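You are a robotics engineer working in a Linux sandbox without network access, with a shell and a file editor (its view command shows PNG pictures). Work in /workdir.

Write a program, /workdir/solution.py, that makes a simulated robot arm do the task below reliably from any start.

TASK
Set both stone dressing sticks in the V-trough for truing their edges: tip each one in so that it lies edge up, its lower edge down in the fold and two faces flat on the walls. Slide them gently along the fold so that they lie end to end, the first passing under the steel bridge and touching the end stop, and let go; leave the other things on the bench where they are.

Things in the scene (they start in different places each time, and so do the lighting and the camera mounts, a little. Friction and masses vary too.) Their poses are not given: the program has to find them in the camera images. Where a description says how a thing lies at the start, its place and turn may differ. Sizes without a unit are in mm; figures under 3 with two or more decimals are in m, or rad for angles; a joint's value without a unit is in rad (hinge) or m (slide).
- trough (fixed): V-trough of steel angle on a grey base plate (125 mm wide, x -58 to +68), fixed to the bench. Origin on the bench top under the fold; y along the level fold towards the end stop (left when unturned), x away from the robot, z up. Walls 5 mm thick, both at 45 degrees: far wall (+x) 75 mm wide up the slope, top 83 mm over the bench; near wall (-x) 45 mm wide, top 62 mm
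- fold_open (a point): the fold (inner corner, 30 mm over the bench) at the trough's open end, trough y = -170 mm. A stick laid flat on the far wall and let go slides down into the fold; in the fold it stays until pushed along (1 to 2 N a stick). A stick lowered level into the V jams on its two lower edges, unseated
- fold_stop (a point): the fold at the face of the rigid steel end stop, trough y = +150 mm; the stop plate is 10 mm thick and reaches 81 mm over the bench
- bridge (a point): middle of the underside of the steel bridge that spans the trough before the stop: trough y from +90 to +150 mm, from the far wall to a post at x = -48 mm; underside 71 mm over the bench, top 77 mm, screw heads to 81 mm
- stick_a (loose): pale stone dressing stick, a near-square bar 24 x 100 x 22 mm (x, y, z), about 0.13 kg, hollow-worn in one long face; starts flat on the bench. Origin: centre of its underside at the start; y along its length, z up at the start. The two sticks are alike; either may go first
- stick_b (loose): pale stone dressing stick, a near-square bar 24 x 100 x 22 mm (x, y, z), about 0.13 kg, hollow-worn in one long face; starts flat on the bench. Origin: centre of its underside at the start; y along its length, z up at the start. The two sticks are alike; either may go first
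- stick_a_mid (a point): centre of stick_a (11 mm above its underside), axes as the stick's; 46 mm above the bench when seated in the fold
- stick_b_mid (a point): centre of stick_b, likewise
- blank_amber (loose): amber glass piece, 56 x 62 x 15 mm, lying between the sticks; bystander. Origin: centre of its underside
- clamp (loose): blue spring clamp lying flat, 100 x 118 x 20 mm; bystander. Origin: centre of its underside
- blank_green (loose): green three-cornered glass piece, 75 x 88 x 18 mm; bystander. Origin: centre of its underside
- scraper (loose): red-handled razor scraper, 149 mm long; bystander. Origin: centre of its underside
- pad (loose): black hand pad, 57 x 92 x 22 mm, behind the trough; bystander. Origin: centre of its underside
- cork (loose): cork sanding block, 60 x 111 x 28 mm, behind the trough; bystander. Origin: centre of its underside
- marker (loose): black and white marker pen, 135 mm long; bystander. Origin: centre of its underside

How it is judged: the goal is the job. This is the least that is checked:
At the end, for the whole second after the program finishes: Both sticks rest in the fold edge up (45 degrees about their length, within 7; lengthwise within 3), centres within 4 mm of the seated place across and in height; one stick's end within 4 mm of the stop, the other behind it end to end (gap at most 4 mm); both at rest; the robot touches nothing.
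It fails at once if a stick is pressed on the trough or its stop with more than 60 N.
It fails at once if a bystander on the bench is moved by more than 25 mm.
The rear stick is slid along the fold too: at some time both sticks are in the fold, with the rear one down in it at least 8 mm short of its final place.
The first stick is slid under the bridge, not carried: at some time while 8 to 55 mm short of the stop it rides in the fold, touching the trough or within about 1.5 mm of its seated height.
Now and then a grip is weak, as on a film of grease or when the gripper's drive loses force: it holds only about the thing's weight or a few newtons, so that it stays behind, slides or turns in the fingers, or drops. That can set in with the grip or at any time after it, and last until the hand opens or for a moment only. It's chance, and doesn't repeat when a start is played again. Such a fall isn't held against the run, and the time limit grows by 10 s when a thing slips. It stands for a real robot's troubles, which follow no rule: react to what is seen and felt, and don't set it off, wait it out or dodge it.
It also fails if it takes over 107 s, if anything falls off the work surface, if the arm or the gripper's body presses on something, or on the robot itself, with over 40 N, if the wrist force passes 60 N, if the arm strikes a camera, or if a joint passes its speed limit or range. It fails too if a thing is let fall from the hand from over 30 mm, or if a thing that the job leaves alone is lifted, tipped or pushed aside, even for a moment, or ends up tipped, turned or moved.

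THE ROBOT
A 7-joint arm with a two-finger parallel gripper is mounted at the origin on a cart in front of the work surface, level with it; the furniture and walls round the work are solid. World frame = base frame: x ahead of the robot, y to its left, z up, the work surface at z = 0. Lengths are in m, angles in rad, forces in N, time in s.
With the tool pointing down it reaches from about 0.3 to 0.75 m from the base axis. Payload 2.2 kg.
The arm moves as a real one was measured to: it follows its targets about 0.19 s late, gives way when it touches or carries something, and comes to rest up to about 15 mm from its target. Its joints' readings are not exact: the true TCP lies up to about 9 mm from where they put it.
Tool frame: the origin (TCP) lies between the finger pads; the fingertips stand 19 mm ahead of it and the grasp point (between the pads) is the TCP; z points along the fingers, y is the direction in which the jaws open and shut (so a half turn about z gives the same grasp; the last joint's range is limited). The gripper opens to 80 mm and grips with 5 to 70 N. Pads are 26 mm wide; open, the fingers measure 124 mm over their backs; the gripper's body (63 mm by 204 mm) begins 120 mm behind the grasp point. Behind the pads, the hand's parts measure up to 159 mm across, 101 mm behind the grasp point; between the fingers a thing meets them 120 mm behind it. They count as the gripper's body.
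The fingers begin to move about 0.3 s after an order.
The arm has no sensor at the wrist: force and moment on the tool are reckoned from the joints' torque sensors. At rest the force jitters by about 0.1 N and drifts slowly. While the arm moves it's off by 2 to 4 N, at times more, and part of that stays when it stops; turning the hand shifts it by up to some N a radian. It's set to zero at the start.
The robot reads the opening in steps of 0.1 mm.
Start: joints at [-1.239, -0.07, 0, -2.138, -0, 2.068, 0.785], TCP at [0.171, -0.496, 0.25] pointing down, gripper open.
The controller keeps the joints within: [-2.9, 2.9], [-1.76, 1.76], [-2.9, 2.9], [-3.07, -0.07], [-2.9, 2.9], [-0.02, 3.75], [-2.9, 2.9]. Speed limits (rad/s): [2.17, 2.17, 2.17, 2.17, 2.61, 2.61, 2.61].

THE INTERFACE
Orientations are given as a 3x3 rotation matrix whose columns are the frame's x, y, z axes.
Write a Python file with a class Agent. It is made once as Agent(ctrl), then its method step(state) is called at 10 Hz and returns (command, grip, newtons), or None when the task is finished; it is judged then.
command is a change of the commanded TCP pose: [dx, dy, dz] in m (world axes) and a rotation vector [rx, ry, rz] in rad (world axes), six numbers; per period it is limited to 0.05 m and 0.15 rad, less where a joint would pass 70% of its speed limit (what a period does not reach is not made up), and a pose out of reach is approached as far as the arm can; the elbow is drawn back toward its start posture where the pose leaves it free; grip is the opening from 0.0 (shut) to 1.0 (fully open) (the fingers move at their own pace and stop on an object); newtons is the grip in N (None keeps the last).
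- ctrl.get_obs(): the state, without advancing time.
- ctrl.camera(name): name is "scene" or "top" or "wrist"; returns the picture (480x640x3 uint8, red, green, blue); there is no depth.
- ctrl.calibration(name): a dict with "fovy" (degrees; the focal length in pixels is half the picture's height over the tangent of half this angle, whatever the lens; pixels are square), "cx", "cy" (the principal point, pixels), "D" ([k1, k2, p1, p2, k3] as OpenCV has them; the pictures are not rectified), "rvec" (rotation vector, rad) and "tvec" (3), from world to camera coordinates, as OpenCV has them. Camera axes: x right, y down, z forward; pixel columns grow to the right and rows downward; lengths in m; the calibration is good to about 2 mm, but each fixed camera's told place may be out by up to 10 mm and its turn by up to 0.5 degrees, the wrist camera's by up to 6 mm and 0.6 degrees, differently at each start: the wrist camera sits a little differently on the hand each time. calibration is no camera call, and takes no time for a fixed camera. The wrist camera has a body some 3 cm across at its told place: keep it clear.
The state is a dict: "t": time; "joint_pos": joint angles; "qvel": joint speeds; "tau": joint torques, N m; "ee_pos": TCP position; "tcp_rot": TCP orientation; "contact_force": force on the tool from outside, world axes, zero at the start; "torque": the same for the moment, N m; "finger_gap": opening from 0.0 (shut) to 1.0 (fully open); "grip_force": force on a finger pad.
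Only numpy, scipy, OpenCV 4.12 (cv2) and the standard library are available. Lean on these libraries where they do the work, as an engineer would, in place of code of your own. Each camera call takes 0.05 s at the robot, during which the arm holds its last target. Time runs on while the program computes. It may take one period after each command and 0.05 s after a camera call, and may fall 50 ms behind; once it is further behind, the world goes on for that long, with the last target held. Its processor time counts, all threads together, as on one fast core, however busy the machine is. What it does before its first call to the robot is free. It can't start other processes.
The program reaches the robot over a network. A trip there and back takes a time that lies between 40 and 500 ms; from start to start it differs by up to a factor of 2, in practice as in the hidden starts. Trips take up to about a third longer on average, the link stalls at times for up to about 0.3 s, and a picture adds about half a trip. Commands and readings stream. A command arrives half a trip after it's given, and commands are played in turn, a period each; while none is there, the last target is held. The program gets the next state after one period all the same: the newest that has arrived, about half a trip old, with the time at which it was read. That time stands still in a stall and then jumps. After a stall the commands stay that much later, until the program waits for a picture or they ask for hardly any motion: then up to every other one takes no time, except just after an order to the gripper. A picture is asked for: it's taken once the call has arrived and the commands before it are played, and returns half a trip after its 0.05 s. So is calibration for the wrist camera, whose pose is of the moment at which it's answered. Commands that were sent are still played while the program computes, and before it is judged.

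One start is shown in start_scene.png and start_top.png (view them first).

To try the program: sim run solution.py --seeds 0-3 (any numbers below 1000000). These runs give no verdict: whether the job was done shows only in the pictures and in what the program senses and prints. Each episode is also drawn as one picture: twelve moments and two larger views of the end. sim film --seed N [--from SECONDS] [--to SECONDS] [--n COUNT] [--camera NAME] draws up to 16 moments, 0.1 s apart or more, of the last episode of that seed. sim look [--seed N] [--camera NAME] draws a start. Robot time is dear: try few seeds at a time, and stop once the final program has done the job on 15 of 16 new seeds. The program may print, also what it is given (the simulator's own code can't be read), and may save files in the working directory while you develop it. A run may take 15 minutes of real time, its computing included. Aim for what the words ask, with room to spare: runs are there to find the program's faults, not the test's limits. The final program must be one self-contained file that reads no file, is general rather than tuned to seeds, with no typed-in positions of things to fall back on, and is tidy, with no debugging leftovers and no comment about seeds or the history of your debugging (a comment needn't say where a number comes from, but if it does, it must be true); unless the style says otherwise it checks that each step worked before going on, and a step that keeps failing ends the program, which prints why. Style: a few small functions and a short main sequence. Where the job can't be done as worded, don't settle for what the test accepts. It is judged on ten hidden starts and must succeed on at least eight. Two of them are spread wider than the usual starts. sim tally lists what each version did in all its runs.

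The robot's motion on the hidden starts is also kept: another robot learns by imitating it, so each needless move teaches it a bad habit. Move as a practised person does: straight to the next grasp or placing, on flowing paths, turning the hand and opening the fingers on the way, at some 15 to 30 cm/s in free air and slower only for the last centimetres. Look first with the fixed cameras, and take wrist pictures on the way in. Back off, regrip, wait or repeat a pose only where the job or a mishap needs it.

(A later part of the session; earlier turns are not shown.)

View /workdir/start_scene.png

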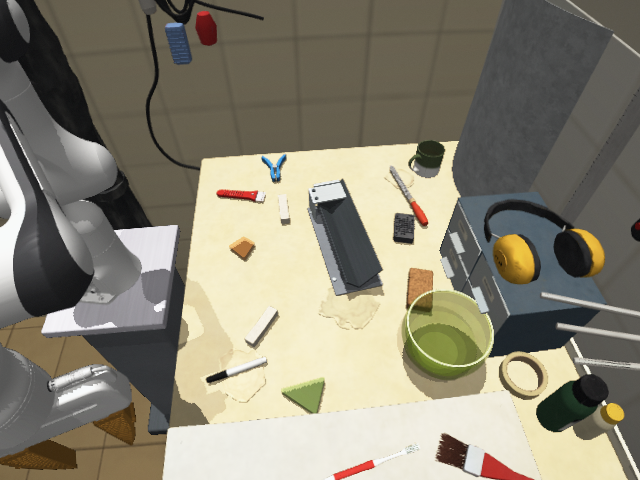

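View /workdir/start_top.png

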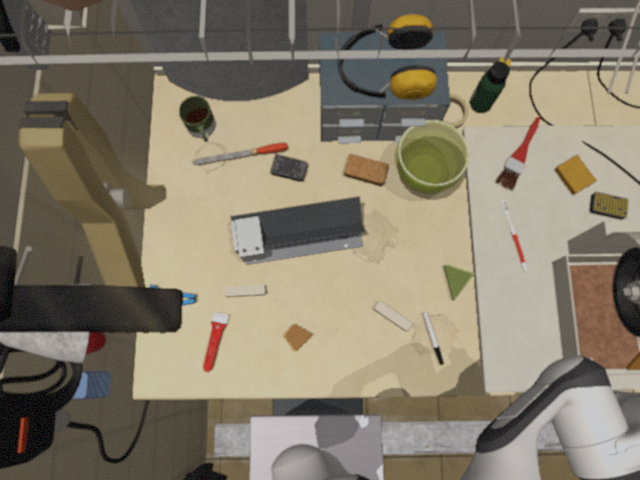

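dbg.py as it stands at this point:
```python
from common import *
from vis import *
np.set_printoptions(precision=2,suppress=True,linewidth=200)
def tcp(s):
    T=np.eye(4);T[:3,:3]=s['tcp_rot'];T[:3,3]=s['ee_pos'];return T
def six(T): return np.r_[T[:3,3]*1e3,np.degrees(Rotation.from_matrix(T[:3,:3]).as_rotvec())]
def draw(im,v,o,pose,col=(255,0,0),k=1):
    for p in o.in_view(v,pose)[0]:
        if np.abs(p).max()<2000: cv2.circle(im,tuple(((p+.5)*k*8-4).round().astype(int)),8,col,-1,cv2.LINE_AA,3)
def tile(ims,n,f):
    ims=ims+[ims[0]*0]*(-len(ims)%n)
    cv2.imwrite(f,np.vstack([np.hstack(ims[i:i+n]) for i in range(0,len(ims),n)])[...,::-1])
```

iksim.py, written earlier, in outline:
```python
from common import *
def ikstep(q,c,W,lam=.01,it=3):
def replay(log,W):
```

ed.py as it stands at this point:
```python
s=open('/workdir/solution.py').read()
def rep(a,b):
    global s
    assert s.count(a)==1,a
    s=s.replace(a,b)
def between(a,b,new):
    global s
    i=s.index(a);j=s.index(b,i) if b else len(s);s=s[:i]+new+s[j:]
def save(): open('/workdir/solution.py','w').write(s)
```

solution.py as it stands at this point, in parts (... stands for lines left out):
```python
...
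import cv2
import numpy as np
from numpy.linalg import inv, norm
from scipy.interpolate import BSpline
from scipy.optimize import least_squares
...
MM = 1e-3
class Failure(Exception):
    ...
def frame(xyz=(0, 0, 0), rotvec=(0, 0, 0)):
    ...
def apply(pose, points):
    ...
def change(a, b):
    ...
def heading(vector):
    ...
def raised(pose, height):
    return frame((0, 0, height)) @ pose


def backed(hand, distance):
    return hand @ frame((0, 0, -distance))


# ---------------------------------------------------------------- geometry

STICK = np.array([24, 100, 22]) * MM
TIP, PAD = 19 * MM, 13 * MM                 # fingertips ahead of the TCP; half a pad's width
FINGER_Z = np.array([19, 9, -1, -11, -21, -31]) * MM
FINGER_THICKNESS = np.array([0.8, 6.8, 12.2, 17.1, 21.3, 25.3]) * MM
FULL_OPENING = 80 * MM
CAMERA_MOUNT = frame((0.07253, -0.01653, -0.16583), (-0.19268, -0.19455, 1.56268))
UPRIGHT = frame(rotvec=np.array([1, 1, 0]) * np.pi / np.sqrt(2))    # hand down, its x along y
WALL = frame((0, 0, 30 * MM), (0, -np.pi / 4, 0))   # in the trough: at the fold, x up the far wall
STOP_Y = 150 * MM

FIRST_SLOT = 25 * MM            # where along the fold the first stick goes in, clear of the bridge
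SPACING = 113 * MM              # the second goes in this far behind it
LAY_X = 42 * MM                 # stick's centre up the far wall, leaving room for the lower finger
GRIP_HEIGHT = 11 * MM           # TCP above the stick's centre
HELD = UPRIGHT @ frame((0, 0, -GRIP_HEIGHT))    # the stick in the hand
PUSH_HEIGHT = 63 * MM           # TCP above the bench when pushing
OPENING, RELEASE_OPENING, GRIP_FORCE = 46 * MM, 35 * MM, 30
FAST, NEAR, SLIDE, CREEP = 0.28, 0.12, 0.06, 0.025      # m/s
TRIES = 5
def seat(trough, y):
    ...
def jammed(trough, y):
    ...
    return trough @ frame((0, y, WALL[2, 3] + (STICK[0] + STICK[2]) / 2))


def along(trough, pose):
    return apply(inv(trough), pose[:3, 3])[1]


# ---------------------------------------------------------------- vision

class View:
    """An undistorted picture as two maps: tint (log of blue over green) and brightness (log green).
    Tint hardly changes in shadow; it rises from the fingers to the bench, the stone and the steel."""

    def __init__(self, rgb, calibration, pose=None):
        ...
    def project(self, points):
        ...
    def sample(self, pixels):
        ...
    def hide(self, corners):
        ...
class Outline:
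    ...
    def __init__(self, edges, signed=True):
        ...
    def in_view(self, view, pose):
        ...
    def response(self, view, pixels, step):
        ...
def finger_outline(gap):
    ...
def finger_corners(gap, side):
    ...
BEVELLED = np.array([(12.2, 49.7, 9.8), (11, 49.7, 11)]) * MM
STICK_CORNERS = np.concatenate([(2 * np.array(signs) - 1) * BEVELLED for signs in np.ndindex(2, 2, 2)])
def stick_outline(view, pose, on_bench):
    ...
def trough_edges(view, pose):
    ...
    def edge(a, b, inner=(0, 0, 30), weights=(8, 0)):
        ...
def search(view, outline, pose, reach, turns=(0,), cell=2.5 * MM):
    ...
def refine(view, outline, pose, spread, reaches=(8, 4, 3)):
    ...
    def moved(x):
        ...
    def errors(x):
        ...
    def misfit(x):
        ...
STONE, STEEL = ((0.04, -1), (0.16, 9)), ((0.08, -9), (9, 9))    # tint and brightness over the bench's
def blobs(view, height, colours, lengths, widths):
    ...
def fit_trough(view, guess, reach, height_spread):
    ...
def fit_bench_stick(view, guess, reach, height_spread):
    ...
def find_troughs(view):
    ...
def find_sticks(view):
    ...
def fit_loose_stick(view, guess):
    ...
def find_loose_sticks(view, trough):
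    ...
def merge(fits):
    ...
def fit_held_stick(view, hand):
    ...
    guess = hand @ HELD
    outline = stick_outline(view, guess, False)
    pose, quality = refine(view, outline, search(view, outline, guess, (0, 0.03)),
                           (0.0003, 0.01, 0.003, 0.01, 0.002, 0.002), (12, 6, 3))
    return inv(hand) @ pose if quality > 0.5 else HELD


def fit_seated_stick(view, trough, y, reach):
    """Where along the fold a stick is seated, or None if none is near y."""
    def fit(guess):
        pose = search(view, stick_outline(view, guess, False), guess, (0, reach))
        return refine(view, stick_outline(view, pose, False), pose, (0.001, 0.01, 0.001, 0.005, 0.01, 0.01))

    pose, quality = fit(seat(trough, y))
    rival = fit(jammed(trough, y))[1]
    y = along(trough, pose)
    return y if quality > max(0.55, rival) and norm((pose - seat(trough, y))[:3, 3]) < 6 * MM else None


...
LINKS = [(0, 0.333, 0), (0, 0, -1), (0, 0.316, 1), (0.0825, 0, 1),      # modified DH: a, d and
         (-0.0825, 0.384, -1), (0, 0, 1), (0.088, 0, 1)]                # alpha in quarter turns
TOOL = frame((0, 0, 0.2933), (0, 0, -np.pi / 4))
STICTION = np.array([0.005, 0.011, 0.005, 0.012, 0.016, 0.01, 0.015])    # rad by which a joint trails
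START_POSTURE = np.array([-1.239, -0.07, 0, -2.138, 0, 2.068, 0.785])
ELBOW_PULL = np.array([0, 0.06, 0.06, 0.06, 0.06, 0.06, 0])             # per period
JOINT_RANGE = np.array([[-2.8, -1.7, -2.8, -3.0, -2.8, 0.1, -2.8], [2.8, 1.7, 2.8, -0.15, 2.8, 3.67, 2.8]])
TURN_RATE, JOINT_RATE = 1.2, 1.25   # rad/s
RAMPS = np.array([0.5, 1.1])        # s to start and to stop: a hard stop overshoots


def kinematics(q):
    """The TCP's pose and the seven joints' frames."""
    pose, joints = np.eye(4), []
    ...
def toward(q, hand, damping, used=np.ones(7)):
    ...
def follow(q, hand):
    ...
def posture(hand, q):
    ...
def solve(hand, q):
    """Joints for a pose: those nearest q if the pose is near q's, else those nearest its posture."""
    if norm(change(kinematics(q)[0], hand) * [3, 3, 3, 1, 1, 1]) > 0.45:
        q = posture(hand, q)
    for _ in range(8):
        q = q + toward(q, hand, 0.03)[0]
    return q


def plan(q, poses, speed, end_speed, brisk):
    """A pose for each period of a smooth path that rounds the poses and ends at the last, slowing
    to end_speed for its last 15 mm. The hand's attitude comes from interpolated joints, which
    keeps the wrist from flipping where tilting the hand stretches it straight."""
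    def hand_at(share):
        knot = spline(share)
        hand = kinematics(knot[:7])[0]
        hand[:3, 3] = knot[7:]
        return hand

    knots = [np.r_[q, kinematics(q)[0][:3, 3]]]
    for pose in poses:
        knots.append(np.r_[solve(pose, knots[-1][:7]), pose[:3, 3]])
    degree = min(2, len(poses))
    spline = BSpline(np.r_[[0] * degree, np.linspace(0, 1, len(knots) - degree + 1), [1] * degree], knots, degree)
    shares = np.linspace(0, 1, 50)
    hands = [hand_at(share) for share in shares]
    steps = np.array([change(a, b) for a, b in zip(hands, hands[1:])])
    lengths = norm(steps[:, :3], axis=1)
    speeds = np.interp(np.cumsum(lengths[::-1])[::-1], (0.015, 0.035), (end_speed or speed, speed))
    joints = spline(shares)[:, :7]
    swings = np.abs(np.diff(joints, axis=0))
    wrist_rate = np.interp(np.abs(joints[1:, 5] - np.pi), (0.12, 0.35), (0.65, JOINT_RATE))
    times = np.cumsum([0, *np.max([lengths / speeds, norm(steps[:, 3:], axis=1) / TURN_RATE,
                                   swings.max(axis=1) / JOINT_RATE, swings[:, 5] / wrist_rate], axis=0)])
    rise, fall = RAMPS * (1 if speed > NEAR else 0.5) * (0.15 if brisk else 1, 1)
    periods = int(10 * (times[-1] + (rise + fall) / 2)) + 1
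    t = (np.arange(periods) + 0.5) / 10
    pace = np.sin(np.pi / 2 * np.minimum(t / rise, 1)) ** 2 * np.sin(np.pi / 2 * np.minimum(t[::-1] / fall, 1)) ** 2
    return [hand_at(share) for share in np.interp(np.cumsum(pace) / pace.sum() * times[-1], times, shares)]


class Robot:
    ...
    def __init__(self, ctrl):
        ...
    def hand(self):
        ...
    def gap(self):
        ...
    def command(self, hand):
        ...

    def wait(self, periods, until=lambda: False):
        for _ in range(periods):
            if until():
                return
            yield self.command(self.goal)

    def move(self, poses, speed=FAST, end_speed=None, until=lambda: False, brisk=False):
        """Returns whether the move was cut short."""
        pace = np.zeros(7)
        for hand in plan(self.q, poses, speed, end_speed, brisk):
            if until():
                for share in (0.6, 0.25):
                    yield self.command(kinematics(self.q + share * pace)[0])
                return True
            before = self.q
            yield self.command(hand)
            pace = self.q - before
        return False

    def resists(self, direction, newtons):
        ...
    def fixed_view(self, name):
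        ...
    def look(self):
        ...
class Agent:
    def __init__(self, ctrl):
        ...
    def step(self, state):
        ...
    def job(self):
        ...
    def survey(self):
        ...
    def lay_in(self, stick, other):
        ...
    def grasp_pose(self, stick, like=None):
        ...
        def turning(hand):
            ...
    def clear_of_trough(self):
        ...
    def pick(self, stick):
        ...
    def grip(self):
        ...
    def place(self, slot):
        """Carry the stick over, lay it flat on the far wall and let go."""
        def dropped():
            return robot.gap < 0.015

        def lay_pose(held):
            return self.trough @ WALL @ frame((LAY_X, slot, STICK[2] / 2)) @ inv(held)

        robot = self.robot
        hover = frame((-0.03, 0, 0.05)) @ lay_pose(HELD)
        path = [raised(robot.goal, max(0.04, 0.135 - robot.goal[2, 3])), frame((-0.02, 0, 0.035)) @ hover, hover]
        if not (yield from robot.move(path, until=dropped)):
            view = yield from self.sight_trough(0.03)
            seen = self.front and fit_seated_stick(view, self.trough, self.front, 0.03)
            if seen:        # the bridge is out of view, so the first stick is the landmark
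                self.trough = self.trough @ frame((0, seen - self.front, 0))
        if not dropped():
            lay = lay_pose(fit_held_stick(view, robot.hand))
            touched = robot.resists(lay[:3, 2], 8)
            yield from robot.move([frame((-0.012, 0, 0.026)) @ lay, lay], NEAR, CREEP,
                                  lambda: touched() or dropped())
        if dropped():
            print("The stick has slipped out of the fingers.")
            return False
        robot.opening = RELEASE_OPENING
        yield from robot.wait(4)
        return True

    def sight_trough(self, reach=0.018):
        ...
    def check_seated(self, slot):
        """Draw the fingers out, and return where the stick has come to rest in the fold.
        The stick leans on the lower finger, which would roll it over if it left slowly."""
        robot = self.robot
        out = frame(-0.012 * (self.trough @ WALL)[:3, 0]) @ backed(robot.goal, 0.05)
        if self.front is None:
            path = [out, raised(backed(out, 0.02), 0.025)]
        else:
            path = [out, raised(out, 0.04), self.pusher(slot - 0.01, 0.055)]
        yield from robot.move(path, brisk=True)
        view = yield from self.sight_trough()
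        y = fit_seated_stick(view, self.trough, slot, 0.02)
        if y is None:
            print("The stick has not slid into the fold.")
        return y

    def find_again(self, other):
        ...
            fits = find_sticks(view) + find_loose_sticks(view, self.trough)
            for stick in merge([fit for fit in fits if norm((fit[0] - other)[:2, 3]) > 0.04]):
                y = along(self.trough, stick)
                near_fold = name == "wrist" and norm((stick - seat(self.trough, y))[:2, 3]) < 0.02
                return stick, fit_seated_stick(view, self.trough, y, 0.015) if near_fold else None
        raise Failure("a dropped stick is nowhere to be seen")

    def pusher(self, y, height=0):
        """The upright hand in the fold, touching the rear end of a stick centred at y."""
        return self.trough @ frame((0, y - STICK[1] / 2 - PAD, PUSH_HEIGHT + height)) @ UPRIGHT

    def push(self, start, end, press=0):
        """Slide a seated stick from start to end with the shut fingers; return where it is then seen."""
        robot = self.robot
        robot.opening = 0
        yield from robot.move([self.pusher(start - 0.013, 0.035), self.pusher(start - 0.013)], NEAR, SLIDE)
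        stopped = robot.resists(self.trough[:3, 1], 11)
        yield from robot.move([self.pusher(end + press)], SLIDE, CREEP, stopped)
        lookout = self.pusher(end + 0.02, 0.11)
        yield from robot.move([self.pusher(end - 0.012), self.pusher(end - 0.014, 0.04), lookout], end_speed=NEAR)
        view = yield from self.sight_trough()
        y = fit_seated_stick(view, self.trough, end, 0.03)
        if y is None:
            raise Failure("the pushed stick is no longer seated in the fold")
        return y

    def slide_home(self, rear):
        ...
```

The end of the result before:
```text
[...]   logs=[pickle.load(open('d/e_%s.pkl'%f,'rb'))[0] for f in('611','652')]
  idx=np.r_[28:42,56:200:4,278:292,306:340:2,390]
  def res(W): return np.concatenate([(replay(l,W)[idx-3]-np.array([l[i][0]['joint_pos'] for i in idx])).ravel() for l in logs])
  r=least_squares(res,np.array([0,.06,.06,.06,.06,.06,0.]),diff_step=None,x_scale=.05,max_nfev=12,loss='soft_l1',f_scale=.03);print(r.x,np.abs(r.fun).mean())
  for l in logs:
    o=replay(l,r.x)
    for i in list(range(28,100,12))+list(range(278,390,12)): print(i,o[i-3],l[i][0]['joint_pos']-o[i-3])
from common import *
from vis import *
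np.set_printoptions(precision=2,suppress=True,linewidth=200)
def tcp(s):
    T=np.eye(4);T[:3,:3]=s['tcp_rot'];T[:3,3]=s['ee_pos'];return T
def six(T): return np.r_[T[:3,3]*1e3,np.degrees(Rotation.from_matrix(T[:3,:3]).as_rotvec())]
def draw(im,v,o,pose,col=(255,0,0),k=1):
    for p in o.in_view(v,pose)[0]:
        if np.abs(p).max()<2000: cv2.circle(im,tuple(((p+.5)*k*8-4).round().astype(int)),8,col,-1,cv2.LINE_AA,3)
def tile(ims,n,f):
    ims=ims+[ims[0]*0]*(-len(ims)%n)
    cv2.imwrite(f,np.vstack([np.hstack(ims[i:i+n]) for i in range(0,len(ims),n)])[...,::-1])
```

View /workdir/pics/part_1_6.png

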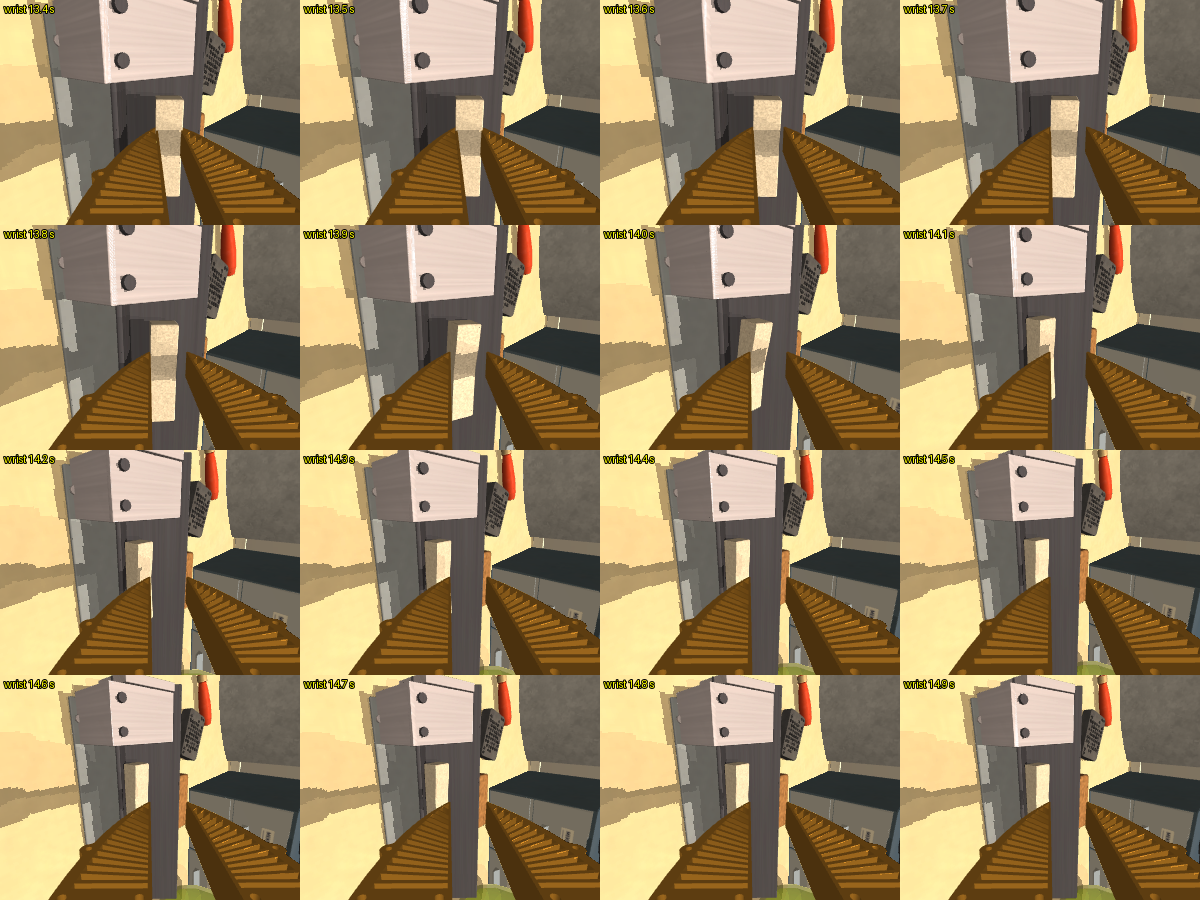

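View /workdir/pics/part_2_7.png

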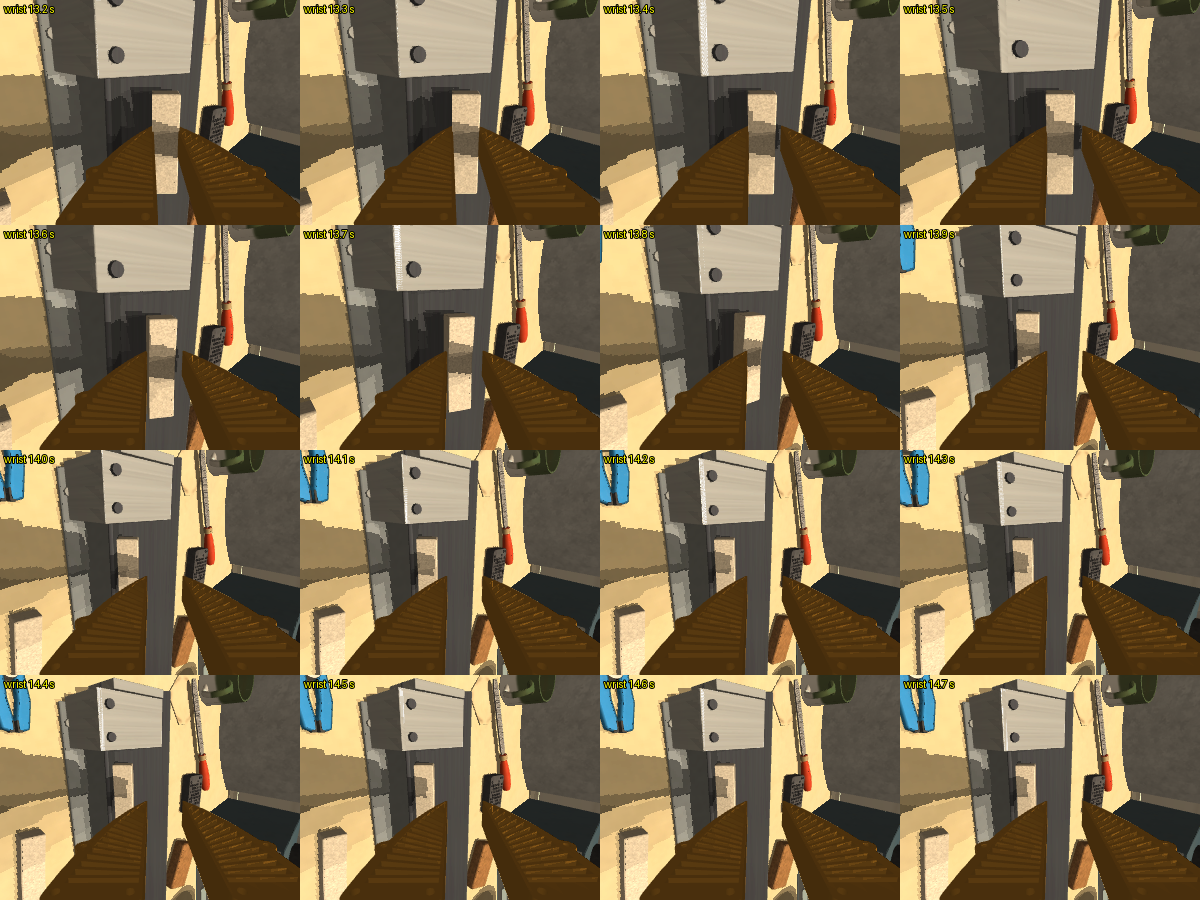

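```bash
cd /workdir && export OMP_NUM_THREADS=1; cat > t13.py <<'EOF'
from dbg import *
import iksim,solution as S,sys,glob
W=np.array([0,.06,.06,.06,.06,.06,0])
def smin(q):
    p,R,J=iksim.fk(q,iksim.L);return np.linalg.svd(J)[1][-1]
for f in sys.argv[1:]:
    L=pickle.load(open(f,'rb'))['log'];q=iksim.Q0.copy();print(f)
    prev=None
    for i,(s,g,qm,o,tr,r,lead) in enumerate(L[:-1]):
        q,sc=iksim.ikstep(q,r[0],W)
        if L[i+1][0]['t']-s['t']>.42: print('  ',i,'%.1f'%s['t'],'emu',q,'real',L[i+1][0]['joint_pos']); q=L[i+1][0]['joint_pos'].copy()
        if prev is not None and (prev[5]-3.25)*(qm[5]-3.25)<0: print('     cross',i,qm,'smin %.3f'%smin(qm))
        prev=qm
EOF
python3 t13.py d/r_683_0.pkl d/r_621_121.pkl
```

```text
d/r_683_0.pkl
   0 0.2 emu [-1.24 -0.07  0.   -2.14  0.    2.07  0.78] real [-1.24 -0.07  0.   -2.14 -0.    2.07  0.79]
   24 4.1 emu [-0.74 -0.08  0.22 -2.65  0.02  2.56  0.67] real [-0.76 -0.08  0.24 -2.65  0.04  2.55  0.65]
     cross 64 [-0.15  0.04  0.14 -2.63  0.18  3.28 -0.49] smin 0.013
   77 10.2 emu [ 0.1   0.35  0.06 -2.41  0.39  3.56 -1.01] real [-0.23  0.3   0.42 -2.42  0.73  3.5  -1.22]
   111 14.3 emu [ 0.36  0.22 -0.14 -2.51  0.49  3.52 -1.05] real [ 0.38  0.25 -0.17 -2.5   0.46  3.55 -1.  ]
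     cross 116 [ 0.31  0.17 -0.18 -2.43  0.37  3.23 -0.98] smin 0.045
   136 17.6 emu [ 0.19  0.36 -0.19 -1.79  0.05  2.15 -0.74] real [ 0.19  0.33 -0.19 -1.83  0.08  2.16 -0.76]
   149 19.7 emu [ 0.09  0.52 -0.1  -1.65  0.06  2.16 -0.78] real [ 0.1   0.52 -0.11 -1.63  0.06  2.13 -0.78]
     cross 186 [ 0.2   0.22 -0.14 -2.4   0.02  3.28 -0.72] smin 0.066
   197 25.3 emu [ 0.38  0.36 -0.27 -2.4   0.17  3.54 -0.79] real [ 0.47  0.37 -0.37 -2.41  0.1   3.52 -0.69]
   229 29.3 emu [ 0.45  0.25 -0.31 -2.54  0.25  3.53 -0.84] real [ 0.51  0.29 -0.38 -2.51  0.17  3.57 -0.74]
     cross 234 [ 0.61  0.19 -0.43 -2.47  0.22  3.25 -0.8 ] smin 0.050
   253 32.5 emu [ 0.59  0.38 -0.23 -2.    0.11  2.4  -0.64] real [ 0.64  0.37 -0.28 -2.02  0.15  2.38 -0.67]
     cross 292 [ 0.22  0.18 -0.32 -2.48 -0.28  3.32 -0.55] smin 0.050
   303 38.3 emu [-0.22  0.34  0.02 -2.42 -0.26  3.55 -0.68] real [-0.07  0.34 -0.14 -2.42 -0.34  3.53 -0.56]
     cross 328 [-0.15  0.25 -0.03 -2.35 -0.19  3.2  -0.73] smin 0.078
   347 43.6 emu [-0.24  0.56  0.02 -1.59 -0.01  2.13 -0.97] real [-0.22  0.55 -0.   -1.61 -0.01  2.18 -0.97]
d/r_621_121.pkl
   0 0.2 emu [-1.24 -0.07  0.   -2.14  0.    2.07  0.78] real [-1.24 -0.07 -0.   -2.14 -0.    2.07  0.78]
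   30 4.4 emu [-0.46 -0.03  0.32 -2.57  0.01  2.56  0.78] real [-0.47 -0.04  0.33 -2.59  0.03  2.55  0.76]
     cross 69 [ 0.27  0.02  0.12 -2.61  1.01  3.31 -0.98] smin 0.002
   82 10.3 emu [ 0.58  0.35  0.   -2.42  1.09  3.66 -1.25] real [ 0.61  0.36 -0.03 -2.41  1.07  3.66 -1.26]
   114 14.1 emu [ 1.19  0.33 -0.56 -2.42  1.28  3.55 -1.37] real [ 1.34  0.37 -0.73 -2.44  1.16  3.5  -1.21]
     cross 120 [ 1.25  0.09 -0.82 -2.56  0.95  3.25 -1.21] smin 0.012
   137 17.1 emu [ 0.73  0.12 -0.56 -2.4   0.08  2.52 -0.43] real [ 0.78  0.11 -0.61 -2.41  0.08  2.53 -0.45]
     cross 173 [ 0.26 -0.01 -0.16 -2.68 -0.05  3.26 -0.55] smin 0.004
   185 22.5 emu [ 0.71  0.25 -0.42 -2.61  0.51  3.59 -0.91] real [ 0.07  0.06 -0.08 -2.53 -1.1   3.21  0.41]
     cross 185 [ 0.07  0.06 -0.09 -2.53 -1.1   3.21  0.4 ] smin 0.026
   249 29.5 emu [-0.3   0.3   0.27 -2.   -0.09  2.3  -0.7 ] real [-0.32  0.31  0.29 -2.   -0.12  2.32 -0.66]
```

```bash
cd /workdir && export OMP_NUM_THREADS=1; cat > t14.py <<'EOF'
from dbg import *
import iksim,solution as S
from solution import *
def smin(q): return np.linalg.svd(iksim.fk(q,iksim.L)[2])[1][-1]
for x in (.52,.55,.58,.61,.64,.67):
  for z in (.08,.11,.14):
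    o=[]
    for tilt in range(20,46,1):
        h=frame((x,0,z),(0,-np.radians(tilt),0))@UPRIGHT
        q=np.array([0,.2,0,-2.4,0,2.6+np.radians(tilt)*1.2,-.785])
        for _ in range(20): q=q+toward(q,h,.03)[0]
        o.append((smin(q),tilt,q[1],q[5]))
    print(x,z,'min %.3f at %d q2 %.2f q6 %.2f'%min(o),' at45: %.3f %d %.2f %.2f'%o[-1])
EOF
python3 t14.py
```

```text
0.52 0.08 min 0.030 at 25 q2 0.08 q6 3.23  at45: 0.160 45 0.30 3.94
0.52 0.11 min 0.005 at 29 q2 -0.00 q6 3.27  at45: 0.140 45 0.17 3.84
0.52 0.14 min 0.031 at 32 q2 -0.09 q6 3.26  at45: 0.116 45 0.04 3.73
0.55 0.08 min 0.051 at 27 q2 0.15 q6 3.26  at45: 0.163 45 0.33 3.88
0.55 0.11 min 0.022 at 29 q2 0.06 q6 3.24  at45: 0.141 45 0.21 3.79
0.55 0.14 min 0.007 at 33 q2 -0.01 q6 3.28  at45: 0.116 45 0.09 3.69
0.58 0.08 min 0.070 at 28 q2 0.21 q6 3.25  at45: 0.163 45 0.36 3.83
0.58 0.11 min 0.044 at 30 q2 0.13 q6 3.24  at45: 0.140 45 0.26 3.74
0.58 0.14 min 0.019 at 33 q2 0.06 q6 3.25  at45: 0.114 45 0.15 3.66
0.61 0.08 min 0.088 at 30 q2 0.28 q6 3.28  at45: 0.161 45 0.40 3.77
0.61 0.11 min 0.064 at 32 q2 0.20 q6 3.27  at45: 0.139 45 0.30 3.70
0.61 0.14 min 0.041 at 34 q2 0.13 q6 3.25  at45: 0.112 45 0.20 3.62
0.64 0.08 min 0.103 at 31 q2 0.34 q6 3.27  at45: 0.159 45 0.44 3.72
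0.64 0.11 min 0.082 at 33 q2 0.27 q6 3.26  at45: 0.137 45 0.35 3.65
0.64 0.14 min 0.061 at 35 q2 0.20 q6 3.25  at45: 0.111 45 0.26 3.58
0.67 0.08 min 0.117 at 33 q2 0.40 q6 3.28  at45: 0.158 45 0.48 3.66
0.67 0.11 min 0.099 at 35 q2 0.33 q6 3.28  at45: 0.136 45 0.40 3.60
0.67 0.14 min 0.080 at 37 q2 0.27 q6 3.28  at45: 0.112 45 0.32 3.53
```

```bash
cd /workdir && export OMP_NUM_THREADS=1; cat > e5.py <<'EOF'
from ed import *
between('def fit_seated_stick','# ------------------------------------------------------------'+'---- arm','''def fit_along_fold(view, guess, reach):
    pose = search(view, stick_outline(view, guess, False), guess, (0, reach))
    return refine(view, stick_outline(view, pose, False), pose, (0.001, 0.01, 0.001, 0.005, 0.01, 0.01))


def fit_seated_stick(view, trough, y, reach):
    """Where along the fold a stick is seated, or None if none is near y."""
    pose, quality = fit_along_fold(view, seat(trough, y), reach)
    rival = fit_along_fold(view, jammed(trough, y), reach)[1]
    y = along(trough, pose)
    return y if quality > max(0.55, rival) and norm((pose - seat(trough, y))[:3, 3]) < 6 * MM else None


''')
rep('* [3, 3, 3, 1, 1, 1]) > 0.45','* [2, 2, 2, 1, 1, 1]) > 0.3')
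between('def plan(','    def hand_at','''def plan(q, poses, speeds):
    """A pose for each period of a smooth path that rounds the poses and ends at the last. The
    speeds are for its start, middle and end. The hand's attitude comes from interpolated joints,
    which keeps the wrist from flipping where tilting the hand stretches it straight."""
''')
between('    speeds = np.interp(np.cumsum','    periods = int','''    gone = np.cumsum(lengths)
    limits = np.minimum(np.interp(gone, (0.025, 0.04), speeds[:2]),
                        np.interp(gone - gone[-1], (-0.035, -0.015), speeds[1:]))
    joints = spline(shares)[:, :7]
    swings = np.abs(np.diff(joints, axis=0))
    wrist_rate = np.interp(np.abs(joints[1:, 5] - STRAIGHT_WRIST), (0.1, 0.3), (0.7, JOINT_RATE))
    times = np.cumsum([0, *np.max([lengths / limits, norm(steps[:, 3:], axis=1) / TURN_RATE,
                                   swings.max(axis=1) / JOINT_RATE, swings[:, 5] / wrist_rate], axis=0)])
    rise, fall = RAMPS * (1 if speeds[1] > NEAR else 0.5)
''')
rep('''TURN_RATE, JOINT_RATE =''','''STRAIGHT_WRIST = 3.25               # joint 6 where the arm is nearest a singular posture
TURN_RATE, JOINT_RATE =''')
rep('def move(self, poses, speed=FAST, end_speed=None, until=lambda: False, brisk=False):','def move(self, poses, speed=FAST, end_speed=None, until=lambda: False, start_speed=None):')
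rep('plan(self.q, poses, speed, end_speed, brisk):','plan(self.q, poses, (start_speed or speed, speed, end_speed or speed)):')
between('''        hover = frame((-0.03, 0, 0.05)) @ lay_pose''','''        if not dropped():
''','''        hover = frame((-0.01, 0, 0.048)) @ lay_pose(HELD)
        # The hand tips over only once it is above the fold: nearer the base its wrist would flip.
        path = [raised(robot.goal, max(0.04, 0.135 - robot.goal[2, 3])),
                self.over_fold(slot, 0.13) @ frame((0, 0.015, 0), (0.35, 0, 0)), hover]
        if not (yield from robot.move(path, until=dropped)):
            view = yield from self.sight_trough(0.03)
            if self.front is not None:      # with the bridge out of view, the first stick is the landmark
                first, quality = fit_along_fold(view, seat(self.trough, self.front), 0.03)
                if quality > 0.45:
                    self.trough = self.trough @ frame((0, along(self.trough, first) - self.front, 0))
''')
rep("frame((-0.012, 0, 0.026)) @ lay","frame((-0.008, 0, 0.024)) @ lay")
between('''        """Draw the fingers out''','''        view = yield from self.sight_trough()
        y = fit''','''        """Draw the fingers out, and return where the stick has come to rest in the fold. The lower
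        finger rolls it as it leaves: done gently, this is a whole quarter turn, flat to flat."""
        path = [backed(self.robot.goal, 0.05), self.over_fold(slot, 0.13)]
        if self.front is not None:
            path.append(self.pusher(slot - 0.01, 0.055))
        yield from self.robot.move(path, start_speed=0.08)
''')
rep('''    def pusher(self''','''    def over_fold(self, y, height):
        return self.trough @ frame((0, y, height)) @ UPRIGHT

    def pusher(self''')
rep("self.trough @ frame((0, y - STICK[1] / 2 - PAD, PUSH_HEIGHT + height)) @ UPRIGHT","self.over_fold(y - STICK[1] / 2 - PAD, PUSH_HEIGHT + height)")
rep("LAY_X = 42","LAY_X = 43")
save()
EOF
python3 e5.py; python3 -c "
from solution import *
print(UPRIGHT@frame((0,.015,0),(.35,0,0)), WALL@UPRIGHT)"
cat > emu.py <<'EOF'
import iksim,numpy as np,solution as S,time,sys
from solution import *
np.set_printoptions(precision=2,suppress=True,linewidth=200)
def smin(q): return np.linalg.svd(iksim.fk(q,iksim.L)[2])[1][-1]
class C:
    def get_obs(s): return dict(joint_pos=iksim.Q0.copy(),ee_pos=kinematics(iksim.Q0)[0][:3,3],tcp_rot=kinematics(iksim.Q0)[0][:3,:3])
    def calibration(s,n): return None
def run(rng,W,X):
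    a=Agent(C());r=a.robot;q=[iksim.Q0.copy()];log=[];T=[];E=[]
    a.trough=tr=frame((X,rng.uniform(-.09,.15),0),(0,0,rng.uniform(-.25,.2)))
    def go(path,*k,**kw):
        n=0;P=[]
        for c,_,_ in r.move(path,*k,**kw):
            q[0],s=iksim.ikstep(q[0],c,W,.01);n+=1;H=kinematics(q[0])[0];P.append(H)
            log.append((max(s,np.linalg.norm(c[3:])/.15),*q[0],smin(q[0])))
        T.append(n);return P
    def sync():
        for c,_,_ in r.wait(2): q[0],s=iksim.ikstep(q[0],c,W,.01)
        E.append(change(r.goal,kinematics(q[0]-r.lead)[0]));r.q=q[0]-r.lead;r.goal=kinematics(r.q)[0]
    mc=9
    for k,slot in enumerate((.025,-.09)):
        st=frame((rng.uniform(.34,tr[0,3]-.13),rng.uniform(-.27,-.02) if k==0 else rng.uniform(.05,.27),.011),(0,0,rng.uniform(0,3.14)))
        g=a.grasp_pose(st);h=g@frame((-.012,0,-.065));go(a.clear_of_trough()+[raised(h,.05),h]);sync()
        go([raised(g,.04),g],NEAR,SLIDE)
        lay=tr@WALL@frame((LAY_X,slot,.011))@inv(HELD);h=frame((-0.01, 0, 0.048))@lay
        P=go([raised(r.goal,.113),a.over_fold(slot, 0.13) @ frame((0, 0.015, 0), (SG*0.35, 0, 0)),h]);sync()
        for H in P:
            pts=apply(inv(tr)@H@HELD,np.concatenate([STICK_CORNERS*[1,f,1] for f in(1,.5,0)]))
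            for x,y,z in pts:
                if x>-.06 and .08<y<.17: mc=min(mc,z-.081)
                elif -.045<x<-.025 and abs(y)<.18: mc=min(mc,z-.062)
        go([frame((-0.008, 0, 0.024)) @ lay,lay],NEAR,CREEP);E.append(change(r.goal,kinematics(q[0]-r.lead)[0])*[1,1,1,0,0,0])
        go([backed(r.goal, 0.05),a.over_fold(slot,.13)]+[a.pusher(slot-.01,.055)]*k,start_speed=.08);sync()
    L=np.array(log);E=np.array(E);return L,T,mc,tr,np.linalg.norm(E[:,:3],axis=1).max()*1e3,np.degrees(np.linalg.norm(E[:,3:],axis=1).max())
SG=-1
def trial(a):
    X,w=a;o=[];TT=[]
    for i in range(16):
        L,T,mc,tr,ep,er=run(np.random.default_rng(i),np.array(w),X);o.append(((L[:,0]-1).clip(0).sum(),ep,er,-mc*1e3,np.abs(L[:,5]).max(),np.abs(L[:,3]).max(),-L[:,8].min()*100));TT.append(T)
    o=np.array(o);return X,w[1],'mean',o.mean(0),'max',o.max(0),np.mean(TT,0).round()
if __name__=='__main__':
    from multiprocessing import Pool
    A=[(X,w) for X in(.56,.58,.6,.64,.69) for w in([0,.06,.06,.06,.06,.06,0],[0,.13,.05,.3,.058,.06,0])]
    for r in Pool(4).imap(trial,A): print(*r)
EOF
python3 emu.py
```

```text
[[ 2.22044605e-16  9.39372713e-01 -3.42897807e-01  1.50000000e-02]
 [ 1.00000000e+00  1.78889200e-16 -1.57484157e-16  3.33066907e-18]
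 [-8.65956056e-17 -3.42897807e-01 -9.39372713e-01  1.29893408e-18]
 [ 0.00000000e+00  0.00000000e+00  0.00000000e+00  1.00000000e+00]] [[ 2.18241586e-16  7.07106781e-01  7.07106781e-01  0.00000000e+00]
 [ 1.00000000e+00  2.22044605e-16 -8.65956056e-17  0.00000000e+00]
 [ 9.57769059e-17  7.07106781e-01 -7.07106781e-01  3.00000000e-02]
 [ 0.00000000e+00  0.00000000e+00  0.00000000e+00  1.00000000e+00]]
0.56 0.06 mean [  0.38   2.62   2.   -27.59   0.96   0.9   -1.35] max [ 1.15  7.21  4.79 -9.28  2.23  1.31 -0.29] [27. 12. 31. 15. 24. 17. 12. 28. 15. 25.]
0.56 0.13 mean [  0.93   2.94   2.28 -27.11   1.     0.94  -1.33] max [ 2.78  6.8   4.81 -9.27  2.23  1.31 -0.25] [27. 12. 31. 15. 24. 17. 12. 28. 15. 25.]
0.58 0.06 mean [  0.13   1.76   1.22 -27.09   0.87   0.88  -2.59] max [  0.75   5.91   4.34 -10.11   2.21   1.29  -1.5 ] [27. 12. 31. 15. 24. 17. 12. 28. 15. 25.]
0.58 0.13 mean [  0.33   1.95   1.45 -27.1    0.91   0.92  -2.56] max [  1.63   5.66   4.59 -10.18   2.21   1.27  -1.5 ] [27. 12. 31. 15. 24. 17. 12. 28. 15. 26.]
0.6 0.06 mean [  0.01   0.64   0.31 -27.03   0.6    0.84  -4.  ] max [  0.06   1.9    3.85 -10.6    2.04   1.31  -2.89] [27. 12. 31. 15. 24. 17. 12. 28. 15. 26.]
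0.6 0.13 mean [  0.03   0.67   0.38 -26.91   0.7    0.85  -3.92] max [  0.25   1.33   4.19 -11.07   2.21   1.31  -2.89] [27. 12. 31. 15. 24. 17. 12. 28. 15. 26.]
0.64 0.06 mean [  0.     0.19   0.03 -27.81   0.37   0.72  -6.81] max [ 0.    0.68  0.16 -9.84  0.81  1.15 -5.74] [27. 12. 31. 15. 24. 17. 12. 28. 15. 26.]
0.64 0.13 mean [  0.     0.2    0.03 -27.8    0.39   0.74  -6.72] max [ 0.    0.35  0.15 -9.93  0.91  1.17 -5.71] [27. 12. 31. 15. 24. 17. 12. 28. 15. 26.]
0.69 0.06 mean [  0.     0.11   0.02 -28.93   0.33   0.64  -9.86] max [ 0.    0.2   0.03 -8.8   0.77  0.98 -8.98] [28. 12. 31. 15. 24. 18. 12. 28. 15. 26.]
0.69 0.13 mean [  0.     0.13   0.02 -28.95   0.34   0.64  -9.8 ] max [ 0.    0.17  0.03 -9.27  0.78  0.98 -8.94] [28. 12. 31. 15. 24. 18. 12. 28. 15. 26.]
```

```bash
cd /workdir && export OMP_NUM_THREADS=1; python3 - <<'EOF'
from ed import *
rep("(0.35, 0, 0)), hover]","(-0.35, 0, 0)), hover]")
rep("0.135 - robot.goal[2, 3]","0.155 - robot.goal[2, 3]")
save()
EOF
sed -i 's/raised(r.goal,.113)/raised(r.goal,.133)/' emu.py; python3 emu.py | cut -c1-170; sim run dev.py --seeds 7-9
```

```text
0.56 0.06 mean [  0.39   2.62   2.   -29.91   0.97   0.9   -1.34] max [ 1.17  7.21  4.79 -9.44  2.23  1.3  -0.29] [27. 12. 32. 15. 24. 17. 12. 28. 15. 25.]
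0.56 0.13 mean [  0.93   2.96   2.3  -29.57   1.     0.93  -1.32] max [ 2.82  6.77  4.81 -9.43  2.23  1.31 -0.25] [27. 12. 32. 15. 24. 17. 12. 28. 15. 25.]
0.58 0.06 mean [  0.14   1.79   1.25 -29.4    0.88   0.88  -2.59] max [  0.8    6.02   4.33 -10.27   2.21   1.28  -1.5 ] [27. 12. 31. 15. 24. 17. 12. 28. 15. 25.]
0.58 0.13 mean [  0.33   1.97   1.46 -29.77   0.91   0.92  -2.56] max [  1.7    5.62   4.45 -10.34   2.21   1.27  -1.5 ] [27. 12. 31. 15. 24. 17. 12. 28. 15. 26.]
0.6 0.06 mean [  0.01   0.57   0.19 -29.29   0.61   0.84  -4.  ] max [  0.07   0.88   1.88 -11.15   2.04   1.33  -2.89] [27. 12. 31. 15. 24. 17. 12. 28. 15. 26.]
0.6 0.13 mean [  0.03   0.64   0.33 -29.29   0.66   0.87  -3.95] max [  0.26   1.34   3.   -11.23   2.04   1.33  -2.89] [27. 12. 31. 15. 24. 17. 12. 28. 15. 26.]
0.64 0.06 mean [  0.     0.18   0.03 -30.01   0.37   0.72  -6.82] max [  0.     0.55   0.11 -10.04   0.78   1.14  -5.74] [27. 12. 31. 15. 24. 17. 12. 28. 15. 26.]
0.64 0.13 mean [  0.     0.2    0.03 -30.01   0.39   0.74  -6.74] max [  0.     0.37   0.07 -10.05   0.87   1.16  -5.71] [27. 12. 31. 15. 24. 17. 12. 28. 15. 26.]
0.69 0.06 mean [  0.     0.11   0.02 -30.59   0.33   0.64  -9.87] max [ 0.    0.23  0.04 -8.71  0.77  0.97 -9.02] [28. 12. 32. 15. 24. 18. 12. 29. 15. 26.]
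0.69 0.13 mean [  0.     0.13   0.02 -30.59   0.33   0.64  -9.82] max [ 0.    0.18  0.03 -8.96  0.78  0.98 -8.97] [28. 12. 32. 15. 24. 18. 12. 29. 15. 26.]
seed 7: ran (37.95 s, 0.2 s of it while the program computed)
  peaks (forces smoothed over 0.04 s; joint_speed as a share of its limit): {'wrist_N': 3.18, 'joint_speed': 0.62}
  printed:
    5.0 look err [-2.1 -0.7 -0.4] [0.2 0.  0.1] v0.045 lead [  5.  11.  -5.   9. -16.  10.  15.] [  4.  12.  -4.  10. -18.  10.  18.]
    5.0 stick [457.3 -68.6  12.6   0.   -0.1  83.8] d [ 6.2 -6.   1.6] q1.00
    7.3 grip err [ 1.6 -1.1  1.6] [-0.1 -0.1  0. ] 22.706086956521737
    11.1 look err [-10.7   4.2 -16.2] [ 0.7  2.7 -0.2] v0.286 lead [  5.  11.  -5. -12.  16.  10.  15.] [  7.  14.   4. -11.  17.  13. -13.]
    11.1 trough [624.7 146.4  10.9  -1.1   0.   -4.1] d [13.6 16.4 10.9] q0.84
    11.1 held [ -0.2  -2.8 -13.2   0.4   0.    0.1] q1.00
    13.5 release [63.9 26.9 27.2] [-2.6 -0.4  0.6] F [-0.4 -0.7  1.5]
    16.3 look err [18.1 -3.4 19.7] [ 0.1 -3.9  0.4] v0.083 lead [ -5. -10.   5.  12. -16.  -6.  15.] [ -4.  -8.   5.  10. -11.  -0.  14.]
    16.3 trough [623.4 147.7   8.2  -0.7  -0.1  -4.1] d [-1.3  1.3 -2.7] q0.40
    17.0 look err [ 1.3 -1.6  1.5] [-0.2 -0.1  0.1] v0.065 lead [ -4.  -8.   5.  10. -11.  -0.  14.] [ -4. -11.   4.   6. -13.  10.  14.]
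    17.0 trough [619.5 121.7  11.   -0.9  -0.1  -4.5] d [ -5.2 -24.7   0.1] q0.69
    17.0 seated 33.6 [ 2.7  8.6 -2.9 -0.   0.  -0.5] q0.95 rival 0.59
    19.4 look err [-13.3  -2.9 -10.1] [-0.4  2.3  0.2] v0.037 lead [ -5.  11.   5. -12.   9.  10.  -9.] [ -4.   5.   4. -10.  -3.  13.   1.]
    19.4 stick [498.8  86.1  12.3  -0.    0.  -12.1] d [ 6.6 -5.2  1.3] q1.00
    21.6 grip err [5.  2.3 5.7] [ 0.2 -0.9 -0.7] 22.706086956521737
    24.9 look err [-2.7 -2.5 -7.9] [ 0.6  0.9 -0.5] v0.010 lead [ -5.   9.   5. -11.  16.  10. -15.] [ -4.   2.   4.  -9.  21.  12. -20.]
    24.9 trough [618.5 121.6   2.9  -0.6  -0.1  -5. ] d [-1.  -0.1 -8.1] q0.67
    24.9 held [ -0.1  -2.7 -16.7   0.    0.    0.1] q0.98
    27.2 release [ 52.8 -75.7  31.4] [-0.1 -0.6 -0.8] F [ 0.2 -0.3 -1.9]
    30.2 look err [11.4  3.3 11.1] [ 0.1 -2.5  0.6] v0.092 lead [ -5. -11.   5.   4. -16.  10.  15.] [ -4.  -8.   4.   2. -14.   7.  16.]
    30.2 trough [615.3 121.9  -4.2  -1.   -0.1  -5.1] d [-4.  -8.6 -7. ] q1.00
    30.2 seated -82.1 [ 0.1 -2.7  3.1 -0.   0.  -0.1] q0.90 rival 0.53
    36.4 look err [2.3 2.1 6.6] [ 0.5 -0.6  0.1] v0.001 lead [ -5. -11.   5.  12. -16. -10.  15.] [ -4.  -8.   4.  11. -17. -10.  16.]
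    36.4 trough [621.2 120.9  -2.3  -1.   -0.1  -5.3] d [ 5.9 -1.   1.9] q1.00
    36.4 seated -1.3 [-0.7 -1.3  2.3 -0.   0.1 -0.2] q0.71 rival 0.36
    Both sticks are seated end to end at the stop.
    /workdir/d/r_621_120.pkl
seed 8: ran (30.07 s, 0.19 s of it while the program computed)
  peaks (forces smoothed over 0.04 s; joint_speed as a share of its limit): {'wrist_N': 4.1, 'joint_speed': 0.55}
  printed:
    5.1 look err [-1.4  0.2 -0.5] [-0.   0.   0.1] v0.033 lead [  5.  11.  -5.   9. -13.  10. -15.] [  4.  11.  -4.  11.  -7.   9. -14.]
    5.1 stick [ 475.2 -139.    12.6    0.     0.   -66.8] d [ 0.2 -3.4  1.6] q1.00
    7.4 grip err [ 0.7 -1.5  1.5] [ 0.1 -0.2  0. ] 22.817391304347826
    11.0 look err [ -7.9  -1.7 -13.3] [ 0.5  2.1 -0.2] v0.031 lead [  5.  11.  -5. -12.  11.  10.  -7.] [  7.   7.  -5. -10.  -0.  13.   7.]
    11.0 trough [621.2  51.    3.   -1.5  -0.1   7.6] d [ 5.4 10.9  3. ] q0.81
    11.0 held [  0.3   0.2 -12.6   0.2   0.    0.1] q0.98
    13.4 release [51.  27.1 27.9] [ 1.   0.  -0.2] F [-0.2  0.2  0.7]
    16.3 look err [4.5 0.5 6.4] [ 0.5 -1.7  0.6] v0.005 lead [  5.  11.  -5.  12. -14. -10.  14.] [  6.  14.  -6.  16. -13. -13.  17.]
    16.3 trough [622.4  40.4   1.7  -1.9  -0.3   8.9] d [  1.2 -10.5  -1.3] q0.69
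    16.3 seated 32.6 [-1.   7.6  1.2 -0.1 -0.1 -0.5] q0.87 rival 0.65
    18.9 look err [-5.6 -3.6 -3.1] [-0.8  0.9  0.2] v0.020 lead [  5.  11.  -5. -12. -13.  10. -15.] [  4.  10.  -4. -11.  -5.  13. -16.]
    18.9 stick [437.7 237.   11.7  -0.    0.   65.3] d [3.2 3.  0.7] q1.00
    21.1 grip err [-1.5 -2.3  0.9] [ 0.1  0.1 -0. ] 22.817391304347826
    24.9 look err [-1.7  5.1 -6.1] [-0.4  0.9 -0.5] v0.018 lead [ -5.  11.   0. -10. -16.  10.  15.] [  4.  10.  -4.  -7. -21.  12.  20.]
    24.9 trough [620.3  40.1   2.7  -1.9  -0.3   7.7] d [-2.1 -0.3  1. ] q0.53
    25.8 look err [0.1 0.8 0.1] [ 0.  -0.   0.1] v0.001 lead [  4.  10.  -4.  -7. -21.  12.  20.] [  4.  10.  -4.  -7. -15.  12.  12.]
    25.8 trough [619.6  40.    1.9  -1.9  -0.3   7.5] d [-2.8 -0.4  0.3] q0.53
    26.8 look err [ 0. -0.  0.] [ 0. -0. -0.] v0.001 lead [  4.  10.  -4.  -7. -15.  12.  12.] [  4.   9.  -4.  -7. -13.  11.  12.]
    26.8 trough [619.6  40.    1.9  -1.9  -0.3   7.5] d [-2.8 -0.4  0.2] q0.53
    27.7 look err [0. 0. 0.] [0. 0. 0.] v0.001 lead [  4.   9.  -4.  -7. -13.  11.  12.] [  4.   9.  -4.  -7. -13.  11.  12.]
    27.7 trough [619.6  40.    1.9  -1.9  -0.3   7.5] d [-2.8 -0.4  0.3] q0.53
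    28.6 look err [ 0. -0.  0.] [ 0.  0. -0.] v0.001 lead [  4.   9.  -4.  -7. -13.  11.  12.] [  4.   9.  -4.  -7. -13.  10.  12.]
    28.6 trough [619.6  40.    1.9  -1.9  -0.3   7.5] d [-2.8 -0.4  0.2] q0.53
    Giving up: the wrist camera does not show the trough.
    /workdir/d/r_622_40.pkl
seed 9: ran (39.16 s, 0.5 s of it while the program computed)
  peaks (forces smoothed over 0.04 s; joint_speed as a share of its limit): {'wrist_N': 3.61, 'joint_speed': 0.53}
  printed:
    4.8 look err [-9.8  3.2 -6.9] [0.7 1.2 0.1] v0.044 lead [  5.  11.  -5. -12. -16.  10.  15.] [  4.  10.  -4.  -8. -17.  12.  17.]
    4.8 stick [ 412.8 -174.7   13.     0.    -0.1   44.3] d [  2.9 -10.8   2. ] q1.00
    7.2 grip err [ 6.4 -3.7  5.9] [-0.5 -0.9  0. ] 22.594782608695652
    11.6 look err [ -3.   -4.6 -11.1] [0.8 2.7 0.6] v0.055 lead [ 5. 11. -5. -9. 14. 10. -7.] [  7.  10.  -5. -12.  -2.  13.  10.]
    11.6 trough [594.9  22.7   3.4  -1.6  -0.1   0.9] d [ 5.4 -3.3  3.4] q0.81
    11.6 held [ -0.1  -8.8 -16.8   0.4   0.    0.1] q1.00
    13.8 release [54.8 36.5 31.5] [ 2.   0.1 -0.1] F [-0.3  0.8  1.2]
    16.7 look err [ 8.2  1.6 11.1] [ 0.3 -2.2  0.3] v0.039 lead [ -5.  11.   5.  12. -16. -10.  15.] [ -4.  13.   4.  14. -14. -13.  15.]
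    16.7 trough [595.1  13.9  -0.5  -1.7  -0.2   1.4] d [ 0.2 -8.8 -3.9] q0.70
    16.7 seated 21.2 [-0.3 -3.8  2.3  0.  -0.   0.3] q0.94 rival 0.67
    19.7 look err [-7.2 -0.  -1.9] [-0.6  1.2  0.5] v0.001 lead [  5.  11.   4. -12. -16.  10. -15.] [  4.  11.   2. -12. -15.  13. -14.]
    19.7 stick [418.8 167.4  13.1   0.    0.   83.4] d [ 4.6 -9.2  2.1] q1.00
    22.0 grip err [-0.3 -3.8  1.2] [-0.   0.  -0.4] 22.706086956521737
    25.9 look err [-0.6  4.8 -7.7] [-0.   1.4 -1.2] v0.042 lead [ -5.  11.   5. -12. -16.  10.  13.] [ -7.  10.   7. -12. -13.  12.   8.]
    25.9 trough [590.7  13.9   3.5  -0.9  -0.2   1.1] d [-4.4 -0.   4. ] q0.64
    25.9 held [ -0.3   2.  -11.8   0.4   0.    0.1] q0.96
    28.2 release [ 52.7 -99.4  26.2] [ 2.  -0.7  0.5] F [0.1 0.3 0.9]
    31.2 look err [ 8.3 -3.2  9.2] [-0.4 -2.2 -0.3] v0.033 lead [  5.  11.  -5.  12.  16. -10. -15.] [  4.  13.  -4.  14.  14. -12. -14.]
    31.2 trough [591.5  14.3  -1.   -1.1  -0.2   1. ] d [  1.1 -12.1  -4.3] q1.00
    31.2 seated -90.1 [-0.7  1.7  3.3 -0.1  0.  -0.1] q0.93 rival 0.45
    37.6 look err [ 7.4 -1.7  9.6] [ 0.1 -1.2 -0.1] v0.001 lead [  5. -11.  -5.  12.  16. -10.  14.] [  4.  -9.  -4.   8.  15. -11.  14.]
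    37.6 trough [593.8  13.9   0.1  -1.   -0.2   0.7] d [ 2.2 -0.4  1.1] q1.00
    37.6 seated -1.7 [-1.5 -1.7  2.3 -0.   0.1 -0.1] q0.71 rival 0.37
    Both sticks are seated end to end at the stop.
    /workdir/d/r_593_13.pkl
seed 7 drawn, picture: /workdir/pics/film_27_7.png
seed 8 drawn, picture: /workdir/pics/film_27_8.png
seed 9 drawn, picture: /workdir/pics/film_27_9.png
3 run
```

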